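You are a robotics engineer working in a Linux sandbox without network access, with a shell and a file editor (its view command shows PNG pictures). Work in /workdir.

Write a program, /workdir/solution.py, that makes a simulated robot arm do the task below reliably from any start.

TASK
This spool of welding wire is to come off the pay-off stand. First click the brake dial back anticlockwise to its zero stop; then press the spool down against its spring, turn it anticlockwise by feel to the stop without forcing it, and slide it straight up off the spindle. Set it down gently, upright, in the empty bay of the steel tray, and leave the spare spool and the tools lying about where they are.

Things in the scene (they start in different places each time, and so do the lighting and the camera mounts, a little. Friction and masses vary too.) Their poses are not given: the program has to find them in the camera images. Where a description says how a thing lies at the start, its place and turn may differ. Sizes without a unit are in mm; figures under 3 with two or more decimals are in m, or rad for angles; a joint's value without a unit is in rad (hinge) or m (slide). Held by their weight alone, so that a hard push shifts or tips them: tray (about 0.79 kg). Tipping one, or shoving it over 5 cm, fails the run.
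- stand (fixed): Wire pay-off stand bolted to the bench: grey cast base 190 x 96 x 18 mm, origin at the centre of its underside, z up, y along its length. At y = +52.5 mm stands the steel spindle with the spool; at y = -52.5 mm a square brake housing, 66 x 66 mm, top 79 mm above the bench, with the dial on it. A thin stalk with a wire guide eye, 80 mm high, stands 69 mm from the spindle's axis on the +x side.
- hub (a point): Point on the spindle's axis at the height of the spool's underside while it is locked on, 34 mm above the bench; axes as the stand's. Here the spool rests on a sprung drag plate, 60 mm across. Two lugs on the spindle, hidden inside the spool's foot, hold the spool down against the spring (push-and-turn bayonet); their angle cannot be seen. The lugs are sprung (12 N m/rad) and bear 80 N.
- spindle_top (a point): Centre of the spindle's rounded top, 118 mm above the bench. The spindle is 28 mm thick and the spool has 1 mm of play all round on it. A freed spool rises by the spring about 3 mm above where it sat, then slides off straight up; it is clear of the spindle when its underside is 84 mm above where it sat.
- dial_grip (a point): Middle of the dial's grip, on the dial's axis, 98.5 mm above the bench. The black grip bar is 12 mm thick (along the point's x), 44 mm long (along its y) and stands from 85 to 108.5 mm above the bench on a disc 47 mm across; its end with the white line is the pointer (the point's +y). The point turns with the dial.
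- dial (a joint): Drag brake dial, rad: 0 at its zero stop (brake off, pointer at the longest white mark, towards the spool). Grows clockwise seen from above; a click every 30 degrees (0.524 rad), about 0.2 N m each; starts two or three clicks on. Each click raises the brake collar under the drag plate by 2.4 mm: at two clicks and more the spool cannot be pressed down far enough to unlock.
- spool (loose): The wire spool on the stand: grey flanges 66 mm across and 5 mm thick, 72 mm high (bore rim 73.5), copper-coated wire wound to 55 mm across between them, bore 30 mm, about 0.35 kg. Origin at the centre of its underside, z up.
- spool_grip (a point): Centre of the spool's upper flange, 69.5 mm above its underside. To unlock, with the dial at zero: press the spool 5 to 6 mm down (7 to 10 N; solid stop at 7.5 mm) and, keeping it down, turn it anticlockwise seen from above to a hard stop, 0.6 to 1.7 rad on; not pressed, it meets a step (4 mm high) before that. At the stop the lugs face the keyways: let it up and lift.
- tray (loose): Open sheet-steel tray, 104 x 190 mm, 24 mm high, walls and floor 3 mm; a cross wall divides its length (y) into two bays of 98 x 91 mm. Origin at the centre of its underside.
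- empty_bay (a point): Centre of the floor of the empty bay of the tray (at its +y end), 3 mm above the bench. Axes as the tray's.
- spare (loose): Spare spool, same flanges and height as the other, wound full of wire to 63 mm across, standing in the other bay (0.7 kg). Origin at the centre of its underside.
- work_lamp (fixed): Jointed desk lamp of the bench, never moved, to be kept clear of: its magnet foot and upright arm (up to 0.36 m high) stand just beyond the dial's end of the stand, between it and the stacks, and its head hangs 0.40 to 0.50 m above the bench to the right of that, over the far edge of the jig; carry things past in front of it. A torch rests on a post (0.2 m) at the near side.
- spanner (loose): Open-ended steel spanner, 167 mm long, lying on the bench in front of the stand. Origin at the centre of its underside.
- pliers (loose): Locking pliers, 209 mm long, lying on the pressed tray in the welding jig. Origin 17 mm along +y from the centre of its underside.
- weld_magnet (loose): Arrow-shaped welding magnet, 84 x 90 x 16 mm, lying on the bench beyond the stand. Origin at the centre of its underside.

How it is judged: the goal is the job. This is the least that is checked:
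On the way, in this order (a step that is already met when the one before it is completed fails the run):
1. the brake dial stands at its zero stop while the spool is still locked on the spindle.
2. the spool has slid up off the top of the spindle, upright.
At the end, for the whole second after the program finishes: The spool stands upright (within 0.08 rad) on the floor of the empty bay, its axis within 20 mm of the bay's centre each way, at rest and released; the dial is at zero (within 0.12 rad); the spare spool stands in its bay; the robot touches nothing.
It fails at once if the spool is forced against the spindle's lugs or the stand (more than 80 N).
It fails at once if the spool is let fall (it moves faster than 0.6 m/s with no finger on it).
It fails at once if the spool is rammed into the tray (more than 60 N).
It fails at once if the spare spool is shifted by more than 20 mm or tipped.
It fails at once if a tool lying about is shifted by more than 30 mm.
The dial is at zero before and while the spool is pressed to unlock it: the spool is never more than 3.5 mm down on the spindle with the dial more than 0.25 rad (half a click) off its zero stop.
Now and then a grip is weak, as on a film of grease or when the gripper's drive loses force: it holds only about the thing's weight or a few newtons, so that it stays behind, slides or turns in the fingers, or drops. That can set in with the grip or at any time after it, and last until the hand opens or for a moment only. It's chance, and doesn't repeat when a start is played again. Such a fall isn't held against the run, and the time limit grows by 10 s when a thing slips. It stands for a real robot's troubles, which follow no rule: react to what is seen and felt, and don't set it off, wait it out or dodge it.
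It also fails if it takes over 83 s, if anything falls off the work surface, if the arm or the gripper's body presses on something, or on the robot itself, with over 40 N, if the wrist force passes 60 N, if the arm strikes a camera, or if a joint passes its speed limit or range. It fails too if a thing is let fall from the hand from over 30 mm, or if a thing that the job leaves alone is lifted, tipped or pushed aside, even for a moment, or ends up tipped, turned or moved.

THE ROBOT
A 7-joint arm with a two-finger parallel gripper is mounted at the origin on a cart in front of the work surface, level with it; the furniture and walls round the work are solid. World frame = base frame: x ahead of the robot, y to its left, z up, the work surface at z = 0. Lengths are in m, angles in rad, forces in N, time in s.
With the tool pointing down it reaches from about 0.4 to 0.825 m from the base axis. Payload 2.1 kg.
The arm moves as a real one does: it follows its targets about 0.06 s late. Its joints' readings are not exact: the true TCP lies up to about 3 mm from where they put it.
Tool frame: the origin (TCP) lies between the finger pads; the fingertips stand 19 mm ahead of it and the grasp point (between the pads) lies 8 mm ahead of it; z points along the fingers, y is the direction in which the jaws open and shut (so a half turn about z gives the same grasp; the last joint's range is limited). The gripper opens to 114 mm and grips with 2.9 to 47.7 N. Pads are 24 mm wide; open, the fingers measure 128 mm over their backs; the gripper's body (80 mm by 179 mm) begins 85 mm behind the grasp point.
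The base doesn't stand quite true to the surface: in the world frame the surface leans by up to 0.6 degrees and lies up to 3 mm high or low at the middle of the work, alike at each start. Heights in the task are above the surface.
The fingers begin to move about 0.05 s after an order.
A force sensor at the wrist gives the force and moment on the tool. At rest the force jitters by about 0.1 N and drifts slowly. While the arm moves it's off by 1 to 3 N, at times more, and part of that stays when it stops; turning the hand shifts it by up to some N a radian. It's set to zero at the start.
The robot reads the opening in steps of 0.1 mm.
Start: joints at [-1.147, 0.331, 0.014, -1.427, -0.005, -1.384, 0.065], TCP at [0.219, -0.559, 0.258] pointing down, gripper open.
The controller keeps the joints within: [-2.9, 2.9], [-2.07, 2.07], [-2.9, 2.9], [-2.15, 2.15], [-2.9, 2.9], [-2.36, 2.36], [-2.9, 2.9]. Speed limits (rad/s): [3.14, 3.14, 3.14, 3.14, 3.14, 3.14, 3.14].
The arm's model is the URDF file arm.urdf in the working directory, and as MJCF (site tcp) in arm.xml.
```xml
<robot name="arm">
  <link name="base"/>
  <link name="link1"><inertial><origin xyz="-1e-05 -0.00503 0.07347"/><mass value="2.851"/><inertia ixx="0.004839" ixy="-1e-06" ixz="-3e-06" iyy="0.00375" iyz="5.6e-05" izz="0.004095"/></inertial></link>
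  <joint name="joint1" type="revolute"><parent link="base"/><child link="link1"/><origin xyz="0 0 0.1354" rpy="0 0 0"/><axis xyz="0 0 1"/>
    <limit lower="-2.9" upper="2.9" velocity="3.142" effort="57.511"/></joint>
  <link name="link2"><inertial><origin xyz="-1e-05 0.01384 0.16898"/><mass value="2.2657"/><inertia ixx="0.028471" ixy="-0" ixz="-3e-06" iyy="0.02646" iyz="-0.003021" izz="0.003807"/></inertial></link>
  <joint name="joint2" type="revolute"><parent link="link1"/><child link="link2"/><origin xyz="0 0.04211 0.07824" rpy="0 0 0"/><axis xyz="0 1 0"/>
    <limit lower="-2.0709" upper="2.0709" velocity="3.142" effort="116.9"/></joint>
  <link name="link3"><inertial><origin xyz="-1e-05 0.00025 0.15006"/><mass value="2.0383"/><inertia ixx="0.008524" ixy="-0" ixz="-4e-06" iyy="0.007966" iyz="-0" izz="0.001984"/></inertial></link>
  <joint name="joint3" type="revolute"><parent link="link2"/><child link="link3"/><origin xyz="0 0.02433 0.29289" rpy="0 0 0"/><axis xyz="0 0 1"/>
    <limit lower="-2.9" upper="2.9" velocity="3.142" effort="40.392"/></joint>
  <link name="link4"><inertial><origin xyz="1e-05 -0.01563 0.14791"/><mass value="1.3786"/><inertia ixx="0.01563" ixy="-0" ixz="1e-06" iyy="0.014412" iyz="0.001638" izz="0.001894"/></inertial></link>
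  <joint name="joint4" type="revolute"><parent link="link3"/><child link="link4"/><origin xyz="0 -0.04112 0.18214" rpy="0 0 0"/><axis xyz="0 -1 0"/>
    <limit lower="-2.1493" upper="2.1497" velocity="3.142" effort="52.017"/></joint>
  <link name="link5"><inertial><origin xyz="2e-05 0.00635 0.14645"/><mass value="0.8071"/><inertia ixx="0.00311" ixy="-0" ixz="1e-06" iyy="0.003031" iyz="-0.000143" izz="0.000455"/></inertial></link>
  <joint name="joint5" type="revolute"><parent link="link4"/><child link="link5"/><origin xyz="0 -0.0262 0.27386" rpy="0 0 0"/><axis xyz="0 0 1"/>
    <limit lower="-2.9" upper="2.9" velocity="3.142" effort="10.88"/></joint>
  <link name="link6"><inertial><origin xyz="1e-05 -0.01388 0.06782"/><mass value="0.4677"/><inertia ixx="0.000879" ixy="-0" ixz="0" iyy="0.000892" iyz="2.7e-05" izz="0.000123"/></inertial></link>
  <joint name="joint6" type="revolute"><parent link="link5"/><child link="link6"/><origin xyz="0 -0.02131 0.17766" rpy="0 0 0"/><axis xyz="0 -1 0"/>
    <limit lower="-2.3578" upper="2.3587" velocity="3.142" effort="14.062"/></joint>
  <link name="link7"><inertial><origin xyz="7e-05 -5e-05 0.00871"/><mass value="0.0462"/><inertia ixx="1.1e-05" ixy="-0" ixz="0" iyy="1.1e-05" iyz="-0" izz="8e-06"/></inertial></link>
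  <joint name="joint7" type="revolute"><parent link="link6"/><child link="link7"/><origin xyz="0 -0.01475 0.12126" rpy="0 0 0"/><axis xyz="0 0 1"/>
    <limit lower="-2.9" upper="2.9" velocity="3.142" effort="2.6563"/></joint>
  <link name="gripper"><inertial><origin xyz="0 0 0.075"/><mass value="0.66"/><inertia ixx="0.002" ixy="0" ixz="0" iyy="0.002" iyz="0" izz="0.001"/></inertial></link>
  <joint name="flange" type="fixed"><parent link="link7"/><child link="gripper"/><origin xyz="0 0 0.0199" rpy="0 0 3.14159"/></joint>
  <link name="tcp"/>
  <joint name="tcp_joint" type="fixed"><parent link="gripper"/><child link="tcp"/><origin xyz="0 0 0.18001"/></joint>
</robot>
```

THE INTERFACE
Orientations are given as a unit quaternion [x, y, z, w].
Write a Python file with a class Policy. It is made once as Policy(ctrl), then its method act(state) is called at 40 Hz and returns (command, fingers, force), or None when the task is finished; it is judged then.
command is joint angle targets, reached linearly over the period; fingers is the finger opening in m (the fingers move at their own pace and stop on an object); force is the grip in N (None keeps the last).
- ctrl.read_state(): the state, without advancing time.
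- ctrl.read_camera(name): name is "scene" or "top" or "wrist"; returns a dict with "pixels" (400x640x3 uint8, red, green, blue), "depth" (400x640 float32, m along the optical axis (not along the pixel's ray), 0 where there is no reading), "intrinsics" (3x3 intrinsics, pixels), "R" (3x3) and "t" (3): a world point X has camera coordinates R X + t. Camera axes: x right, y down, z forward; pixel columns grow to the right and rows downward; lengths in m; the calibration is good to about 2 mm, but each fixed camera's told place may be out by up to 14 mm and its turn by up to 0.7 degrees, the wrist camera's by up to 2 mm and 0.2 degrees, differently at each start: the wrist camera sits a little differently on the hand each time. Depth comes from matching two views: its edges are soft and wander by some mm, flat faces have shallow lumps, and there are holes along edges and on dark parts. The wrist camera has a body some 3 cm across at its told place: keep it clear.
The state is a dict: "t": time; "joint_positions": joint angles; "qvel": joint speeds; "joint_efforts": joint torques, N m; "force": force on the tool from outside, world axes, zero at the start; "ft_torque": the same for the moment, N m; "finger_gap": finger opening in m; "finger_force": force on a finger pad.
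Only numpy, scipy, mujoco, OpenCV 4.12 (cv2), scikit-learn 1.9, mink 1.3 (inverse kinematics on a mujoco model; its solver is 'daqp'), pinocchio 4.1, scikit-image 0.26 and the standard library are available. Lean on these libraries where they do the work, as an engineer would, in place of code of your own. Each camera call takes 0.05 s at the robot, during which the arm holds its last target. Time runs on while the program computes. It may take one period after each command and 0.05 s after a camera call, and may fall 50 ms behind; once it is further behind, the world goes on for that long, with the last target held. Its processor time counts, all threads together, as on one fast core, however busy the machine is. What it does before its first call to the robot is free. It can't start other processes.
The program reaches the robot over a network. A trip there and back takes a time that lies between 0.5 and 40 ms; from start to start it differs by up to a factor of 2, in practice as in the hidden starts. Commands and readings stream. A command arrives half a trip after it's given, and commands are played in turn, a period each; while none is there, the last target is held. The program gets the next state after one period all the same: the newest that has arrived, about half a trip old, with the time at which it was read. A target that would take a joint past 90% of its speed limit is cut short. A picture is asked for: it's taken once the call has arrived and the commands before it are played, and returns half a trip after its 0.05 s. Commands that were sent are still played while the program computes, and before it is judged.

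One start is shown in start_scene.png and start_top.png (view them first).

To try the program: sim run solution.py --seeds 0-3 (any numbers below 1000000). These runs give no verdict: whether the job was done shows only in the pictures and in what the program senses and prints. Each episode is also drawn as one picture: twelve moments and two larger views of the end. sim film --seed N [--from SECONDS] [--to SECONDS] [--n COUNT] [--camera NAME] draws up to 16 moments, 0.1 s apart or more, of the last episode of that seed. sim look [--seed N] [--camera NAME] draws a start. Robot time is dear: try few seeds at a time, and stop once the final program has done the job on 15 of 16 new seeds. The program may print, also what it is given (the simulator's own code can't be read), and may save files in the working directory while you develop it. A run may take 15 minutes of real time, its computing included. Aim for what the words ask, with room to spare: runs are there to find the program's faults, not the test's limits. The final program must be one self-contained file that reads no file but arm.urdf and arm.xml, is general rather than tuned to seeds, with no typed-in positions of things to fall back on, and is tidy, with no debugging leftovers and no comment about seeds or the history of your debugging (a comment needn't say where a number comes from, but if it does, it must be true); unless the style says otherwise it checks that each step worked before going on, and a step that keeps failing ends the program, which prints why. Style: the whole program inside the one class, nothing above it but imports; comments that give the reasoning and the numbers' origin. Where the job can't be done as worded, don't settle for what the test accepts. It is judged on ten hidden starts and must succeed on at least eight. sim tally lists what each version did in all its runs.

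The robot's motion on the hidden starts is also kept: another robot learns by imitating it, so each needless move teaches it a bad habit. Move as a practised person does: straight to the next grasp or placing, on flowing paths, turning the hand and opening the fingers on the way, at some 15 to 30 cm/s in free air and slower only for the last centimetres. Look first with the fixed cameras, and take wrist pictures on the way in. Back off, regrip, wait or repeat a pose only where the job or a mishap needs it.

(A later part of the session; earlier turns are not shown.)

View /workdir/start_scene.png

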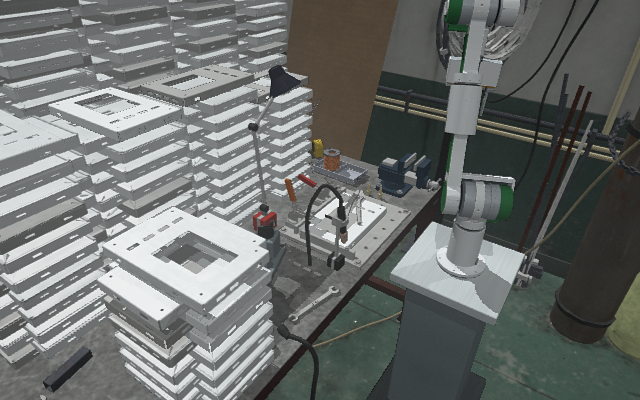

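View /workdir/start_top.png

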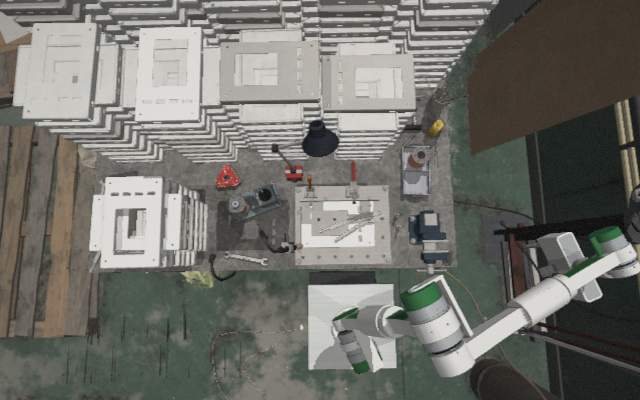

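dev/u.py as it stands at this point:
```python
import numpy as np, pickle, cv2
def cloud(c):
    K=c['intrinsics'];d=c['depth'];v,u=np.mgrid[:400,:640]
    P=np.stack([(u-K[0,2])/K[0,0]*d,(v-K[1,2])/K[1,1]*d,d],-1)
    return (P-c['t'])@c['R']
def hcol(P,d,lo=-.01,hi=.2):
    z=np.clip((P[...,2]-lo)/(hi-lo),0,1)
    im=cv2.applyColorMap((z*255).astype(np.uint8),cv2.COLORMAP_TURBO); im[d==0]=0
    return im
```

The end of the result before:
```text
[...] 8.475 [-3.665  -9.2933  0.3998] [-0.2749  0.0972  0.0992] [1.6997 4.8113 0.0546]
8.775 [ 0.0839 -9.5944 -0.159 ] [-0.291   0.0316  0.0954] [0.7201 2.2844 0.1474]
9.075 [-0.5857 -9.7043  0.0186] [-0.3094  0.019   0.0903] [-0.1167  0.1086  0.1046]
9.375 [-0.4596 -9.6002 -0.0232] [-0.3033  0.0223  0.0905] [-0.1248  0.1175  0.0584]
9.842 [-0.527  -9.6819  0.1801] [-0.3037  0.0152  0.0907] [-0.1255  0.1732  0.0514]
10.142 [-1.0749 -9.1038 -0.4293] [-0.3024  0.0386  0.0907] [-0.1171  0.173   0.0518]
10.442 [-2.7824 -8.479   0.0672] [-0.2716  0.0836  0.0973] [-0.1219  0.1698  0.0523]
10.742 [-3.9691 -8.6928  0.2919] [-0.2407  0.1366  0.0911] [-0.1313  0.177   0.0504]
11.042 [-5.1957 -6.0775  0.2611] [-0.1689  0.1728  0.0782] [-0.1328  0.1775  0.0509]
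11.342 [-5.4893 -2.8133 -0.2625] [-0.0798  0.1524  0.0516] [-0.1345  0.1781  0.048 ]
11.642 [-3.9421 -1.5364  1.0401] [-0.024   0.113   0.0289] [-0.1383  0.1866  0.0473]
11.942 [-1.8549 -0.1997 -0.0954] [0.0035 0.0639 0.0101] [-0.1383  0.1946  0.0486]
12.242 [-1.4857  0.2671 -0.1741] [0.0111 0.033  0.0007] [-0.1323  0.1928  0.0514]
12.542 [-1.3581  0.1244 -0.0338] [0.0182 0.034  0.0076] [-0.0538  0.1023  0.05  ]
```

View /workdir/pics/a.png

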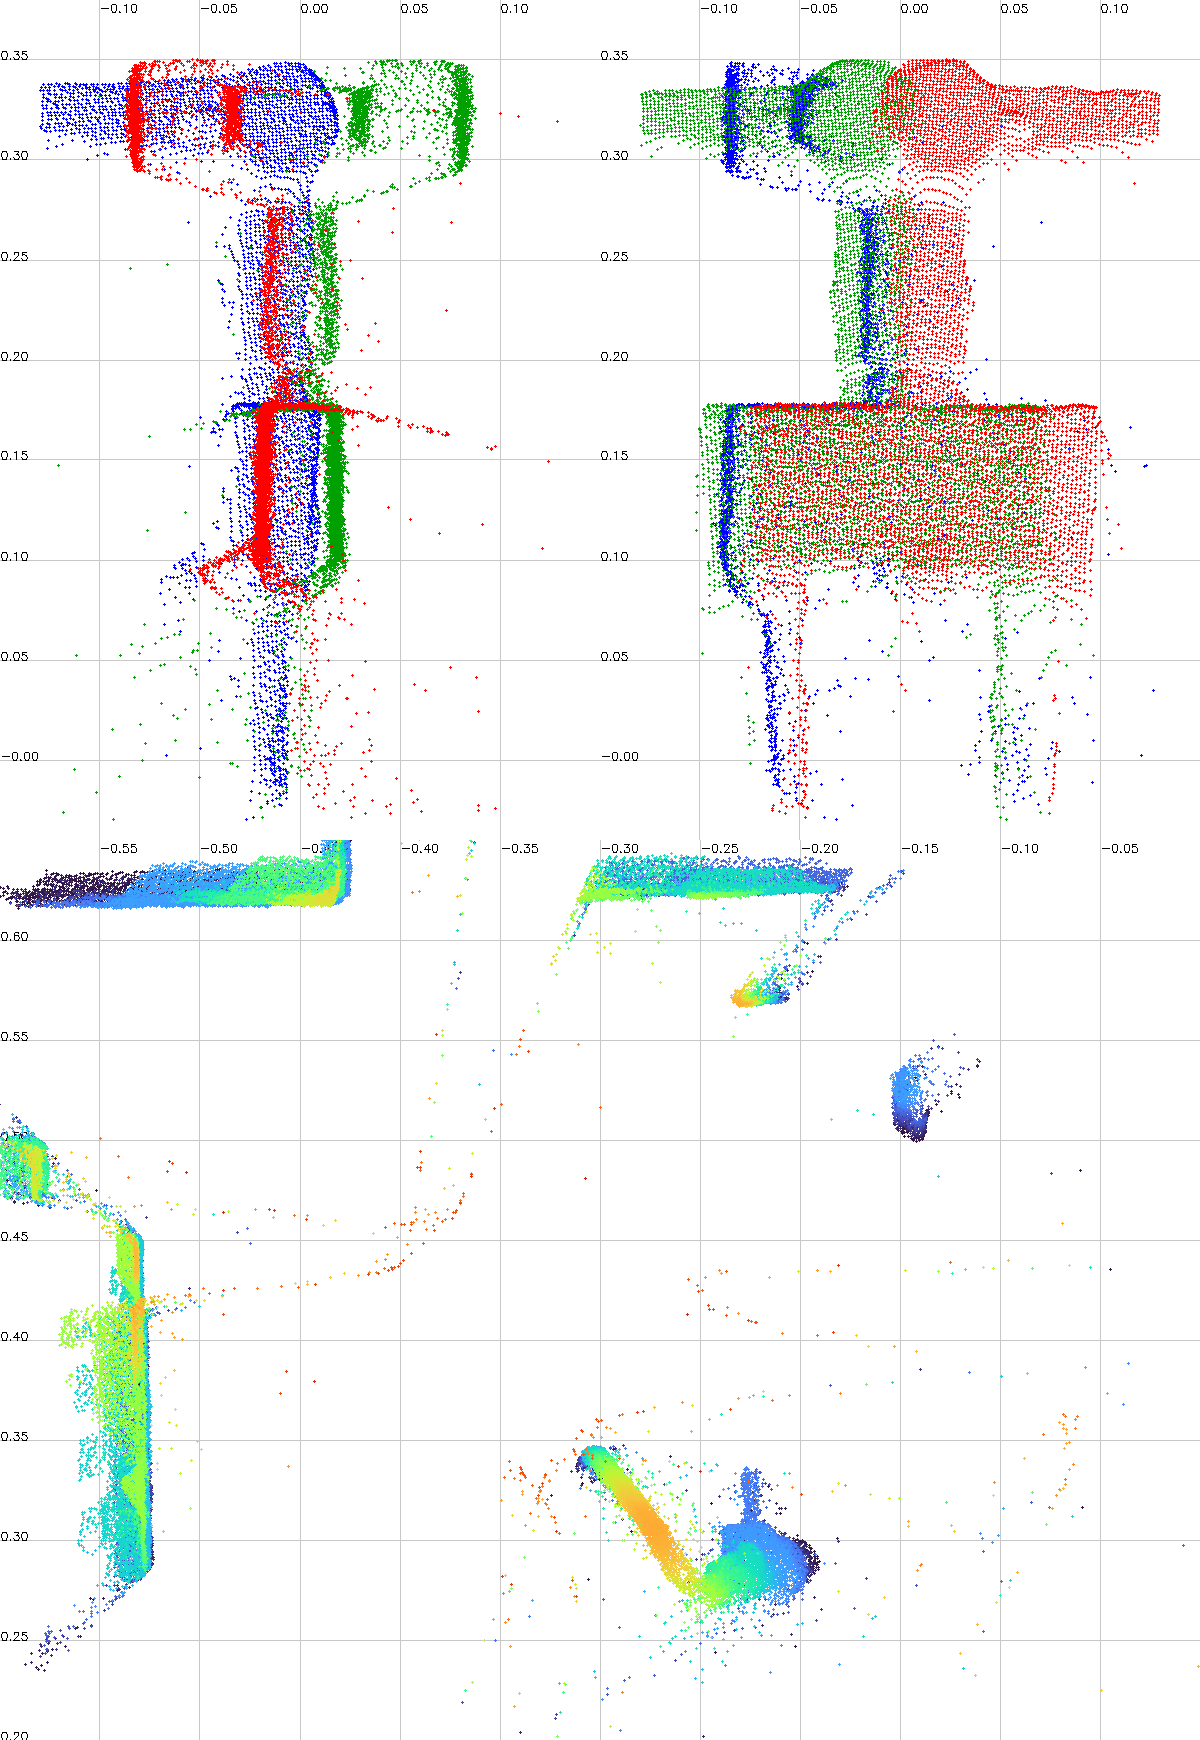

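```bash
cd /workdir; cat > dev/v5.py <<'E'
from u import *
import glob,time
from scipy import ndimage
np.set_printoptions(precision=3,suppress=True,linewidth=150)
def level(P):
    Q=P[(abs(P[:,2])<.04)&(P[:,0]>.2)&(P[:,0]<.9)&(abs(P[:,1]-.1)<.5)][::3]
    A=np.c_[Q[:,:2],np.ones(len(Q))];w=np.array([0,0,np.percentile(Q[:,2],30)])
    for tol in (.015,.01,.007,.005,.005,.005):
        k=abs(Q[:,2]-A@w)<tol;w=np.linalg.lstsq(A[k],Q[k,2],rcond=None)[0]
    return w
ims=[]
for f in sorted(glob.glob('data/g*.pkl')):
    d=pickle.load(open(f,'rb'));c=d['top'];PP=cloud(c);P=PP[c['depth']>0];w=level(P)
    h=PP[...,2]-PP[...,:2]@w[:2]-w[2];h[c['depth']==0]=-1
    res=[]
    def blobs(lo,hi):
        m=cv2.morphologyEx(((h>lo)&(h<hi)).astype(np.uint8),cv2.MORPH_CLOSE,np.ones((2,2)))
        m=cv2.morphologyEx(m,cv2.MORPH_OPEN,np.ones((3,3)))
        L,n=ndimage.label(m);o=[]
        for i in range(1,n+1):
            k=(L==i)&(h>lo)&(h<hi)
            if 100<k.sum()<700:
                xy=PP[k][:,:2];r=cv2.minAreaRect(xy.astype(np.float32));o.append((*r[0],*r[1],np.median(h[k])))
        return np.array(o)
    b=blobs(.06,.135)
    b=b[(b[:,2:4].max(1)<.11)]
    print(f,w*1000);print(b)
E
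python dev/v5.py
```

```text
data/g0.pkl [ 0.932  8.817 -9.28 ]
[[ 0.889 -0.292  0.027  0.098  0.094]
 [ 0.834 -0.338  0.055  0.076  0.082]
 [ 0.627 -0.229  0.054  0.06   0.073]
 [ 0.428  0.367  0.057  0.062  0.081]
 [ 0.368  0.453  0.054  0.056  0.105]
 [ 0.224 -0.258  0.076  0.043  0.088]]
data/g02902.pkl [ 0.848  8.926 -4.5  ]
[[ 0.9   -0.306  0.018  0.102  0.093]
 [ 0.837 -0.351  0.056  0.077  0.08 ]
 [ 0.578 -0.27   0.048  0.062  0.072]
 [ 0.478  0.249  0.06   0.061  0.081]
 [ 0.457  0.351  0.053  0.061  0.107]
 [ 0.344 -0.916  0.051  0.035  0.108]]
data/g05608.pkl [  5.016   4.237 -10.558]
[[ 0.914 -0.286  0.02   0.105  0.094]
 [ 0.852 -0.333  0.058  0.066  0.083]
 [ 0.598 -0.263  0.051  0.067  0.073]
 [ 0.456  0.299  0.062  0.064  0.082]
 [ 0.441  0.404  0.058  0.062  0.105]
 [ 0.357 -0.903  0.071  0.038  0.111]]
data/g05850.pkl [ 7.511 -7.006  0.768]
[[ 0.897 -0.305  0.025  0.109  0.097]
 [ 0.61  -0.222  0.05   0.064  0.07 ]
 [ 0.459  0.247  0.057  0.062  0.082]
 [ 0.427  0.348  0.058  0.06   0.106]
 [ 0.348 -0.93   0.072  0.023  0.111]]
data/g06583.pkl [  1.093 -10.228   5.564]
[[ 0.878 -0.316  0.047  0.095  0.096]
 [ 0.833 -0.364  0.053  0.083  0.081]
 [ 0.615 -0.249  0.054  0.062  0.071]
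 [ 0.451  0.246  0.059  0.061  0.08 ]
 [ 0.42   0.347  0.053  0.054  0.103]
 [ 0.328 -0.942  0.092  0.032  0.117]]
data/g1.pkl [-0.647 -0.345  3.84 ]
[[ 0.903 -0.316  0.02   0.089  0.097]
 [ 0.845 -0.358  0.05   0.079  0.081]
 [ 0.597 -0.318  0.05   0.067  0.071]
 [ 0.466  0.244  0.06   0.059  0.082]
 [ 0.453  0.35   0.059  0.057  0.105]
 [ 0.358 -0.906  0.03   0.03   0.106]]
data/g14032.pkl [ 6.328 -1.77  -9.456]
[[ 0.855 -0.349  0.056  0.078  0.079]
 [ 0.639  0.196  0.014  0.074  0.093]
 [ 0.623 -0.262  0.058  0.056  0.074]
 [ 0.503  0.258  0.058  0.061  0.082]
 [ 0.453  0.35   0.056  0.054  0.105]
 [ 0.369 -0.272  0.099  0.095  0.099]
 [ 0.248 -0.298  0.034  0.094  0.105]]
data/g15246.pkl [ -4.701 -10.909  12.432]
[[ 0.899 -0.321  0.024  0.105  0.098]
 [ 0.838 -0.364  0.055  0.073  0.081]
 [ 0.598 -0.312  0.057  0.061  0.07 ]
 [ 0.447  0.247  0.06   0.064  0.082]
 [ 0.407  0.343  0.061  0.057  0.106]
 [ 0.356 -0.925  0.035  0.041  0.105]]
data/g19379.pkl [-3.584 -1.963 -3.738]
[[ 0.83  -0.358  0.055  0.086  0.082]
 [ 0.591 -0.259  0.055  0.056  0.071]
 [ 0.351  0.328  0.06   0.066  0.082]
 [ 0.336  0.434  0.059  0.06   0.106]
 [ 0.237  0.584  0.015  0.054  0.081]]
data/g2.pkl [7.128 3.421 6.887]
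[[ 0.911 -0.307  0.023  0.104  0.095]
 [ 0.848 -0.352  0.056  0.074  0.079]
 [ 0.617 -0.251  0.058  0.056  0.072]
 [ 0.451  0.251  0.061  0.062  0.082]
 [ 0.431  0.357  0.055  0.062  0.105]]
data/g21022.pkl [3.947 0.053 2.338]
[[ 0.894 -0.321  0.03   0.098  0.095]
 [ 0.836 -0.365  0.056  0.075  0.08 ]
 [ 0.615 -0.322  0.05   0.065  0.071]
 [ 0.449  0.308  0.058  0.064  0.083]
 [ 0.397  0.397  0.055  0.06   0.106]]
data/g24036.pkl [11.88   5.374  3.007]
[[ 0.911 -0.297  0.018  0.096  0.094]
 [ 0.854 -0.347  0.054  0.079  0.082]
 [ 0.617 -0.307  0.054  0.059  0.07 ]
 [ 0.477  0.288  0.061  0.058  0.083]
 [ 0.461  0.391  0.051  0.058  0.106]
 [ 0.371 -0.906  0.025  0.031  0.103]]
data/g3.pkl [ 2.094 -8.64   3.986]
[[ 0.892 -0.317  0.037  0.106  0.095]
 [ 0.843 -0.365  0.06   0.083  0.081]
 [ 0.634 -0.246  0.048  0.063  0.071]
 [ 0.444  0.236  0.062  0.063  0.083]
 [ 0.401  0.335  0.056  0.063  0.107]
 [ 0.343 -0.93   0.066  0.033  0.116]]
data/g4.pkl [ -3.221  -0.269 -14.438]
[[ 0.89  -0.311  0.021  0.106  0.096]
 [ 0.832 -0.355  0.055  0.078  0.078]
 [ 0.591 -0.288  0.053  0.065  0.073]
 [ 0.395  0.312  0.053  0.063  0.081]
 [ 0.378  0.418  0.059  0.057  0.106]
 [ 0.331 -0.912  0.036  0.039  0.106]]
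data/g40572.pkl [-0.406  2.336 -0.677]
[[ 0.875 -0.299  0.038  0.099  0.096]
 [ 0.825 -0.348  0.057  0.076  0.081]
 [ 0.61  -0.239  0.054  0.064  0.072]
 [ 0.461  0.252  0.063  0.059  0.081]
 [ 0.431  0.352  0.052  0.062  0.106]]
data/g45116.pkl [13.051  0.133 -8.278]
[[ 0.903 -0.313  0.033  0.098  0.095]
 [ 0.847 -0.351  0.056  0.077  0.083]
 [ 0.634 -0.245  0.06   0.062  0.072]
 [ 0.624  0.197  0.012  0.075  0.094]
 [ 0.389  0.296  0.058  0.065  0.081]
 [ 0.363 -0.913  0.031  0.037  0.106]
 [ 0.367  0.397  0.055  0.058  0.105]]
data/g5.pkl [  1.739  -1.246 -12.052]
[[ 0.892 -0.314  0.03   0.102  0.095]
 [ 0.585 -0.252  0.053  0.058  0.071]
 [ 0.43   0.348  0.058  0.063  0.081]
 [ 0.406  0.45   0.055  0.058  0.107]
 [ 0.348 -0.284  0.104  0.094  0.097]
 [ 0.341 -0.92   0.047  0.028  0.117]
 [ 0.251 -0.278  0.093  0.079  0.103]]
data/g57278.pkl [ 7.136  5.146 -8.528]
[[ 0.896 -0.297  0.021  0.101  0.095]
 [ 0.575 -0.267  0.055  0.058  0.073]
 [ 0.452  0.319  0.056  0.061  0.082]
 [ 0.428  0.419  0.051  0.057  0.106]]
data/g58761.pkl [ 2.473 -2.561 -1.669]
[[ 0.902 -0.289  0.023  0.102  0.097]
 [ 0.841 -0.338  0.063  0.064  0.081]
 [ 0.623  0.209  0.012  0.076  0.093]
 [ 0.585 -0.221  0.057  0.055  0.072]
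 [ 0.481  0.272  0.057  0.06   0.083]
 [ 0.429  0.362  0.053  0.062  0.105]
 [ 0.246 -0.275  0.068  0.074  0.109]]
data/g84143.pkl [ -0.31    5.71  -17.363]
[[ 0.907 -0.298  0.025  0.101  0.094]
 [ 0.846 -0.343  0.05   0.072  0.081]
 [ 0.613 -0.268  0.057  0.066  0.073]
 [ 0.423  0.291  0.061  0.058  0.08 ]
 [ 0.407  0.394  0.055  0.057  0.105]
 [ 0.345 -0.914  0.071  0.032  0.118]]
data/g88507.pkl [-3.125  4.1   -0.385]
[[ 0.896 -0.294  0.034  0.095  0.095]
 [ 0.842 -0.346  0.056  0.074  0.082]
 [ 0.61  -0.219  0.053  0.059  0.072]
 [ 0.427  0.301  0.061  0.062  0.083]
 [ 0.409  0.406  0.058  0.053  0.106]]
data/g90360.pkl [11.514  0.514 -3.111]
[[ 0.909 -0.306  0.038  0.109  0.097]
 [ 0.613 -0.271  0.052  0.062  0.072]
 [ 0.496  0.269  0.06   0.064  0.083]
 [ 0.444  0.358  0.055  0.059  0.106]
 [ 0.354 -0.91   0.058  0.034  0.104]]
```

```bash
cd /workdir; cat > dev/v6.py <<'E'
from u import *
rows=[]
for k in ('19379','45116','4','0'):
    d=pickle.load(open(f'data/g{k}.pkl','rb'));c=d['top'];P=cloud(c)
    a=c['pixels'][160:280,190:320,::-1];b=hcol(P,c['depth'],0,.3)[160:280,190:320];s=d['scene']['pixels'][170:290,230:360,::-1]
    rows.append(cv2.resize(np.vstack([a,b,s]),None,fx=3.5,fy=3.5,interpolation=cv2.INTER_CUBIC))
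cv2.imwrite('pics/a.png',np.hstack(rows))
o,l=pickle.load(open('data/f6.pkl','rb'))
r=[]
for i,(lo,hi) in ((1,(-.01,.08)),(3,(0,.13)),(5,(0,.13))):
    c=o[i]['wrist'];r.append(np.hstack([c['pixels'][...,::-1],hcol(cloud(c),c['depth'],lo,hi)]))
cv2.imwrite('pics/b.png',cv2.resize(np.vstack(r),None,fx=1.4,fy=1.4))
E
python dev/v6.py
```

View /workdir/pics/a.png

View /workdir/pics/b.png

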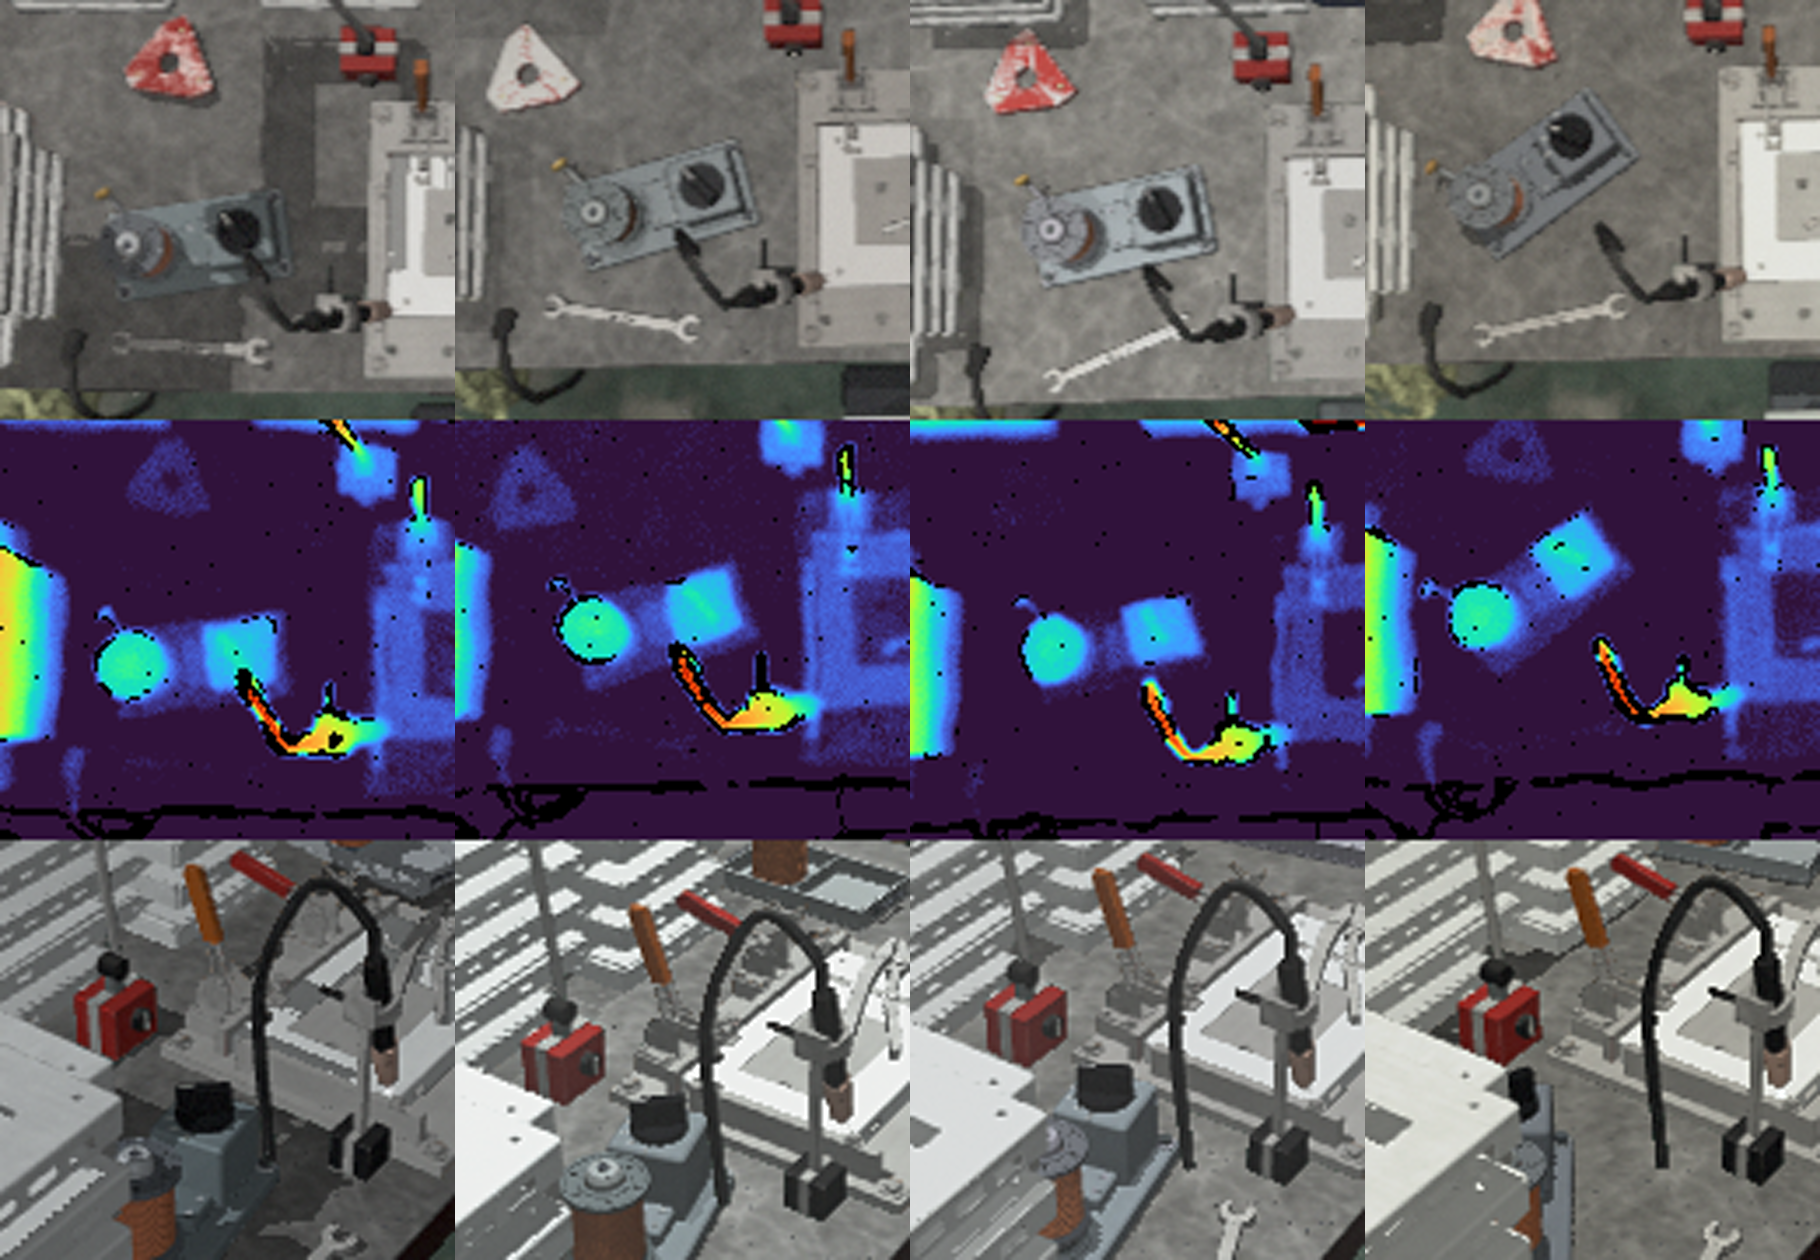

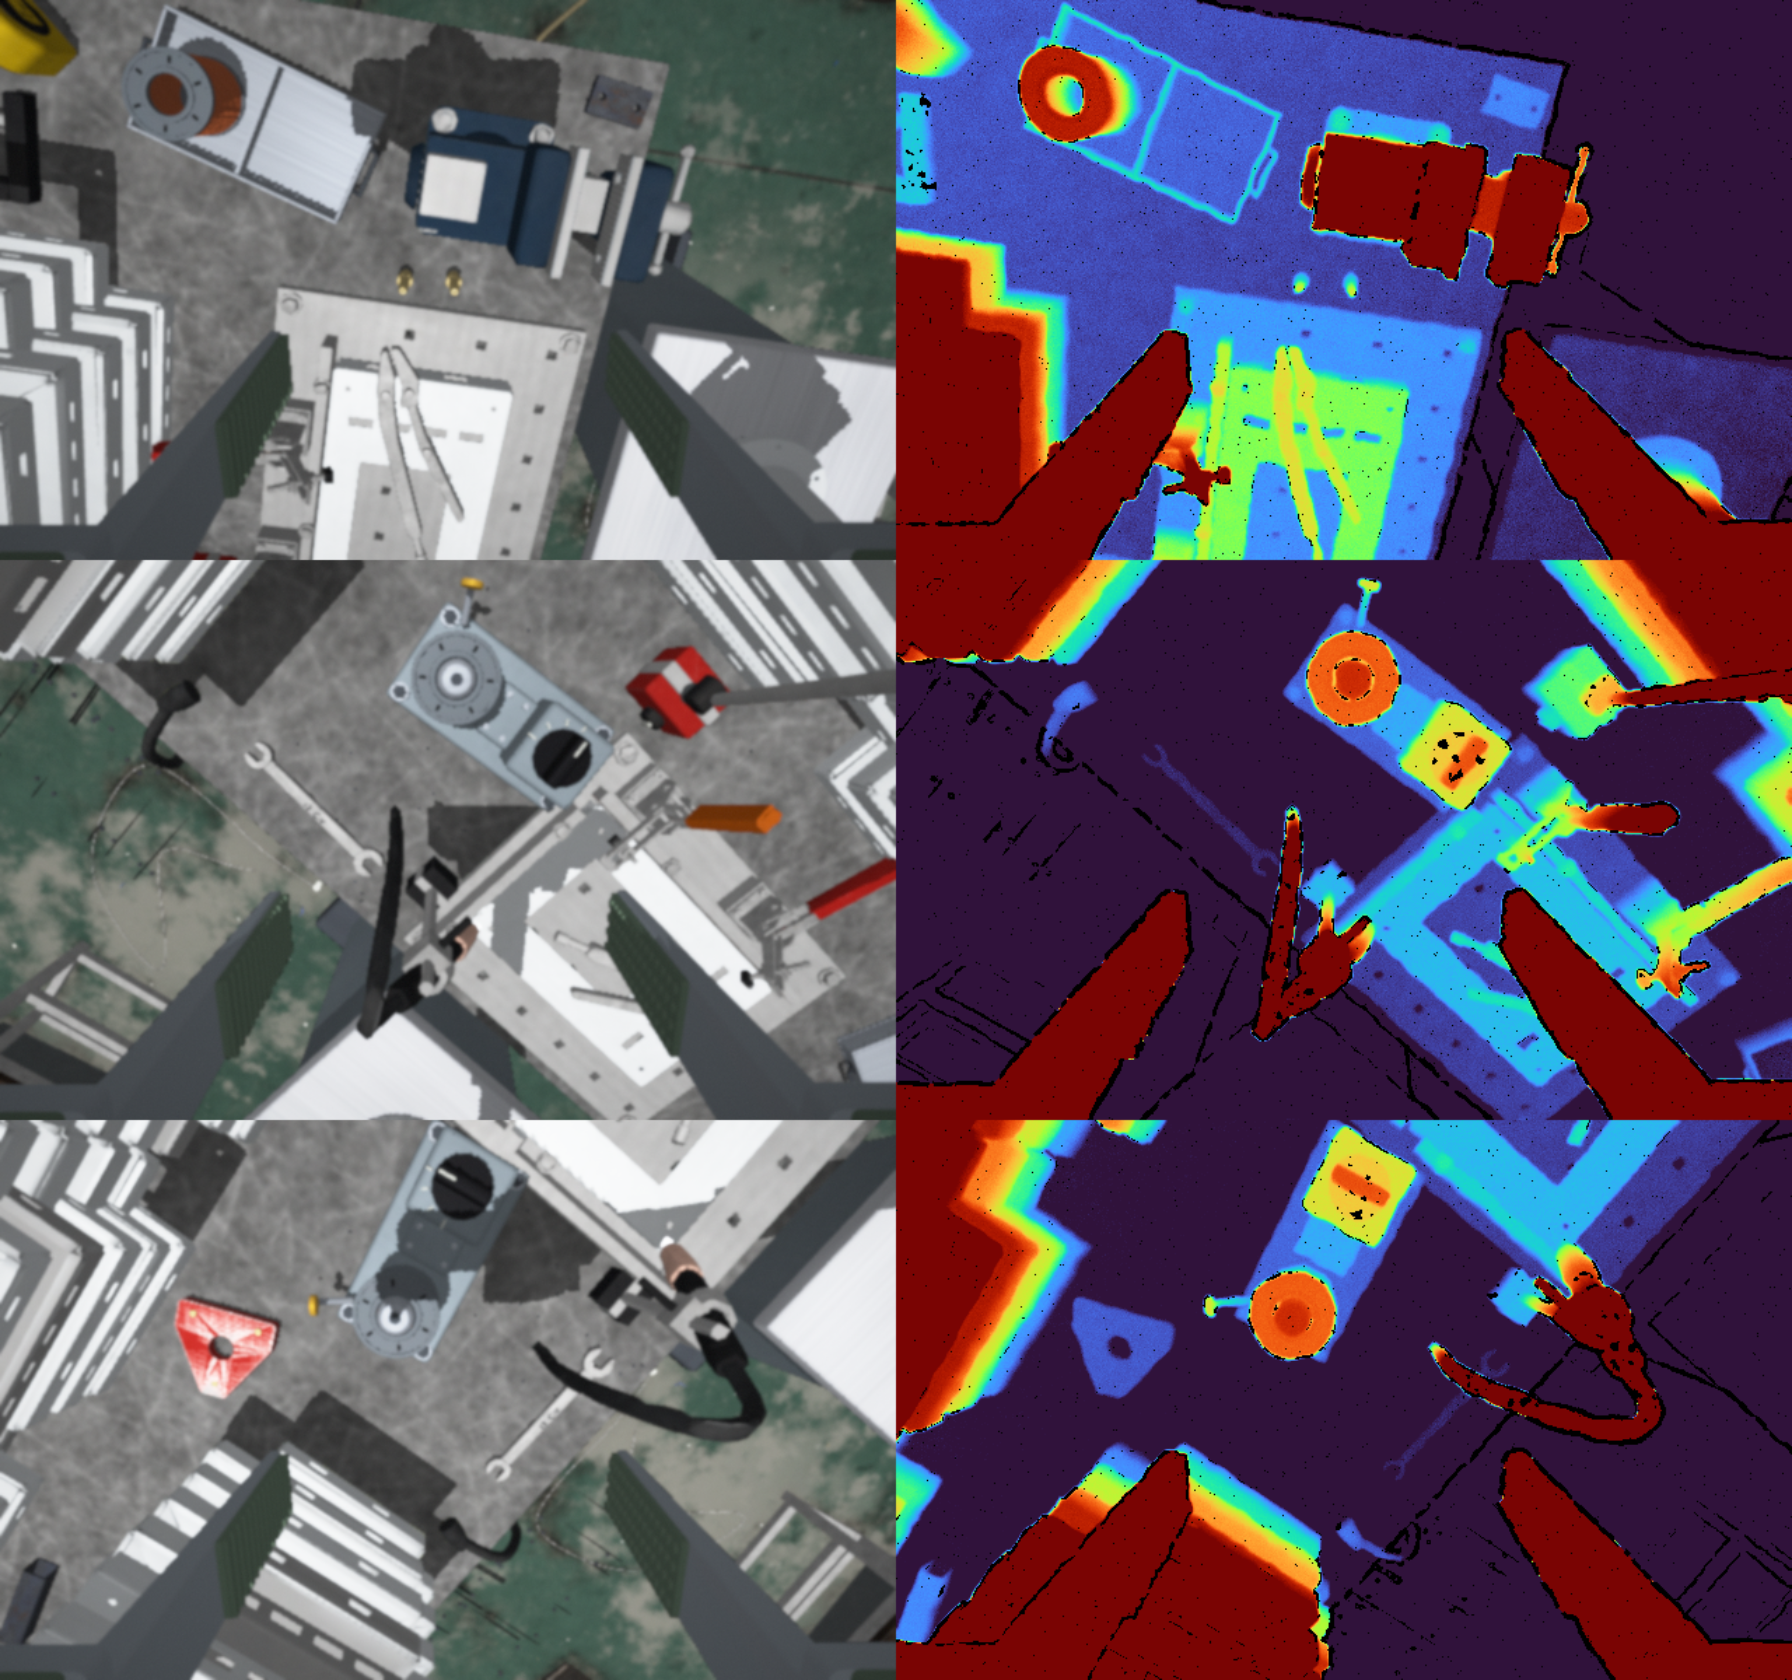

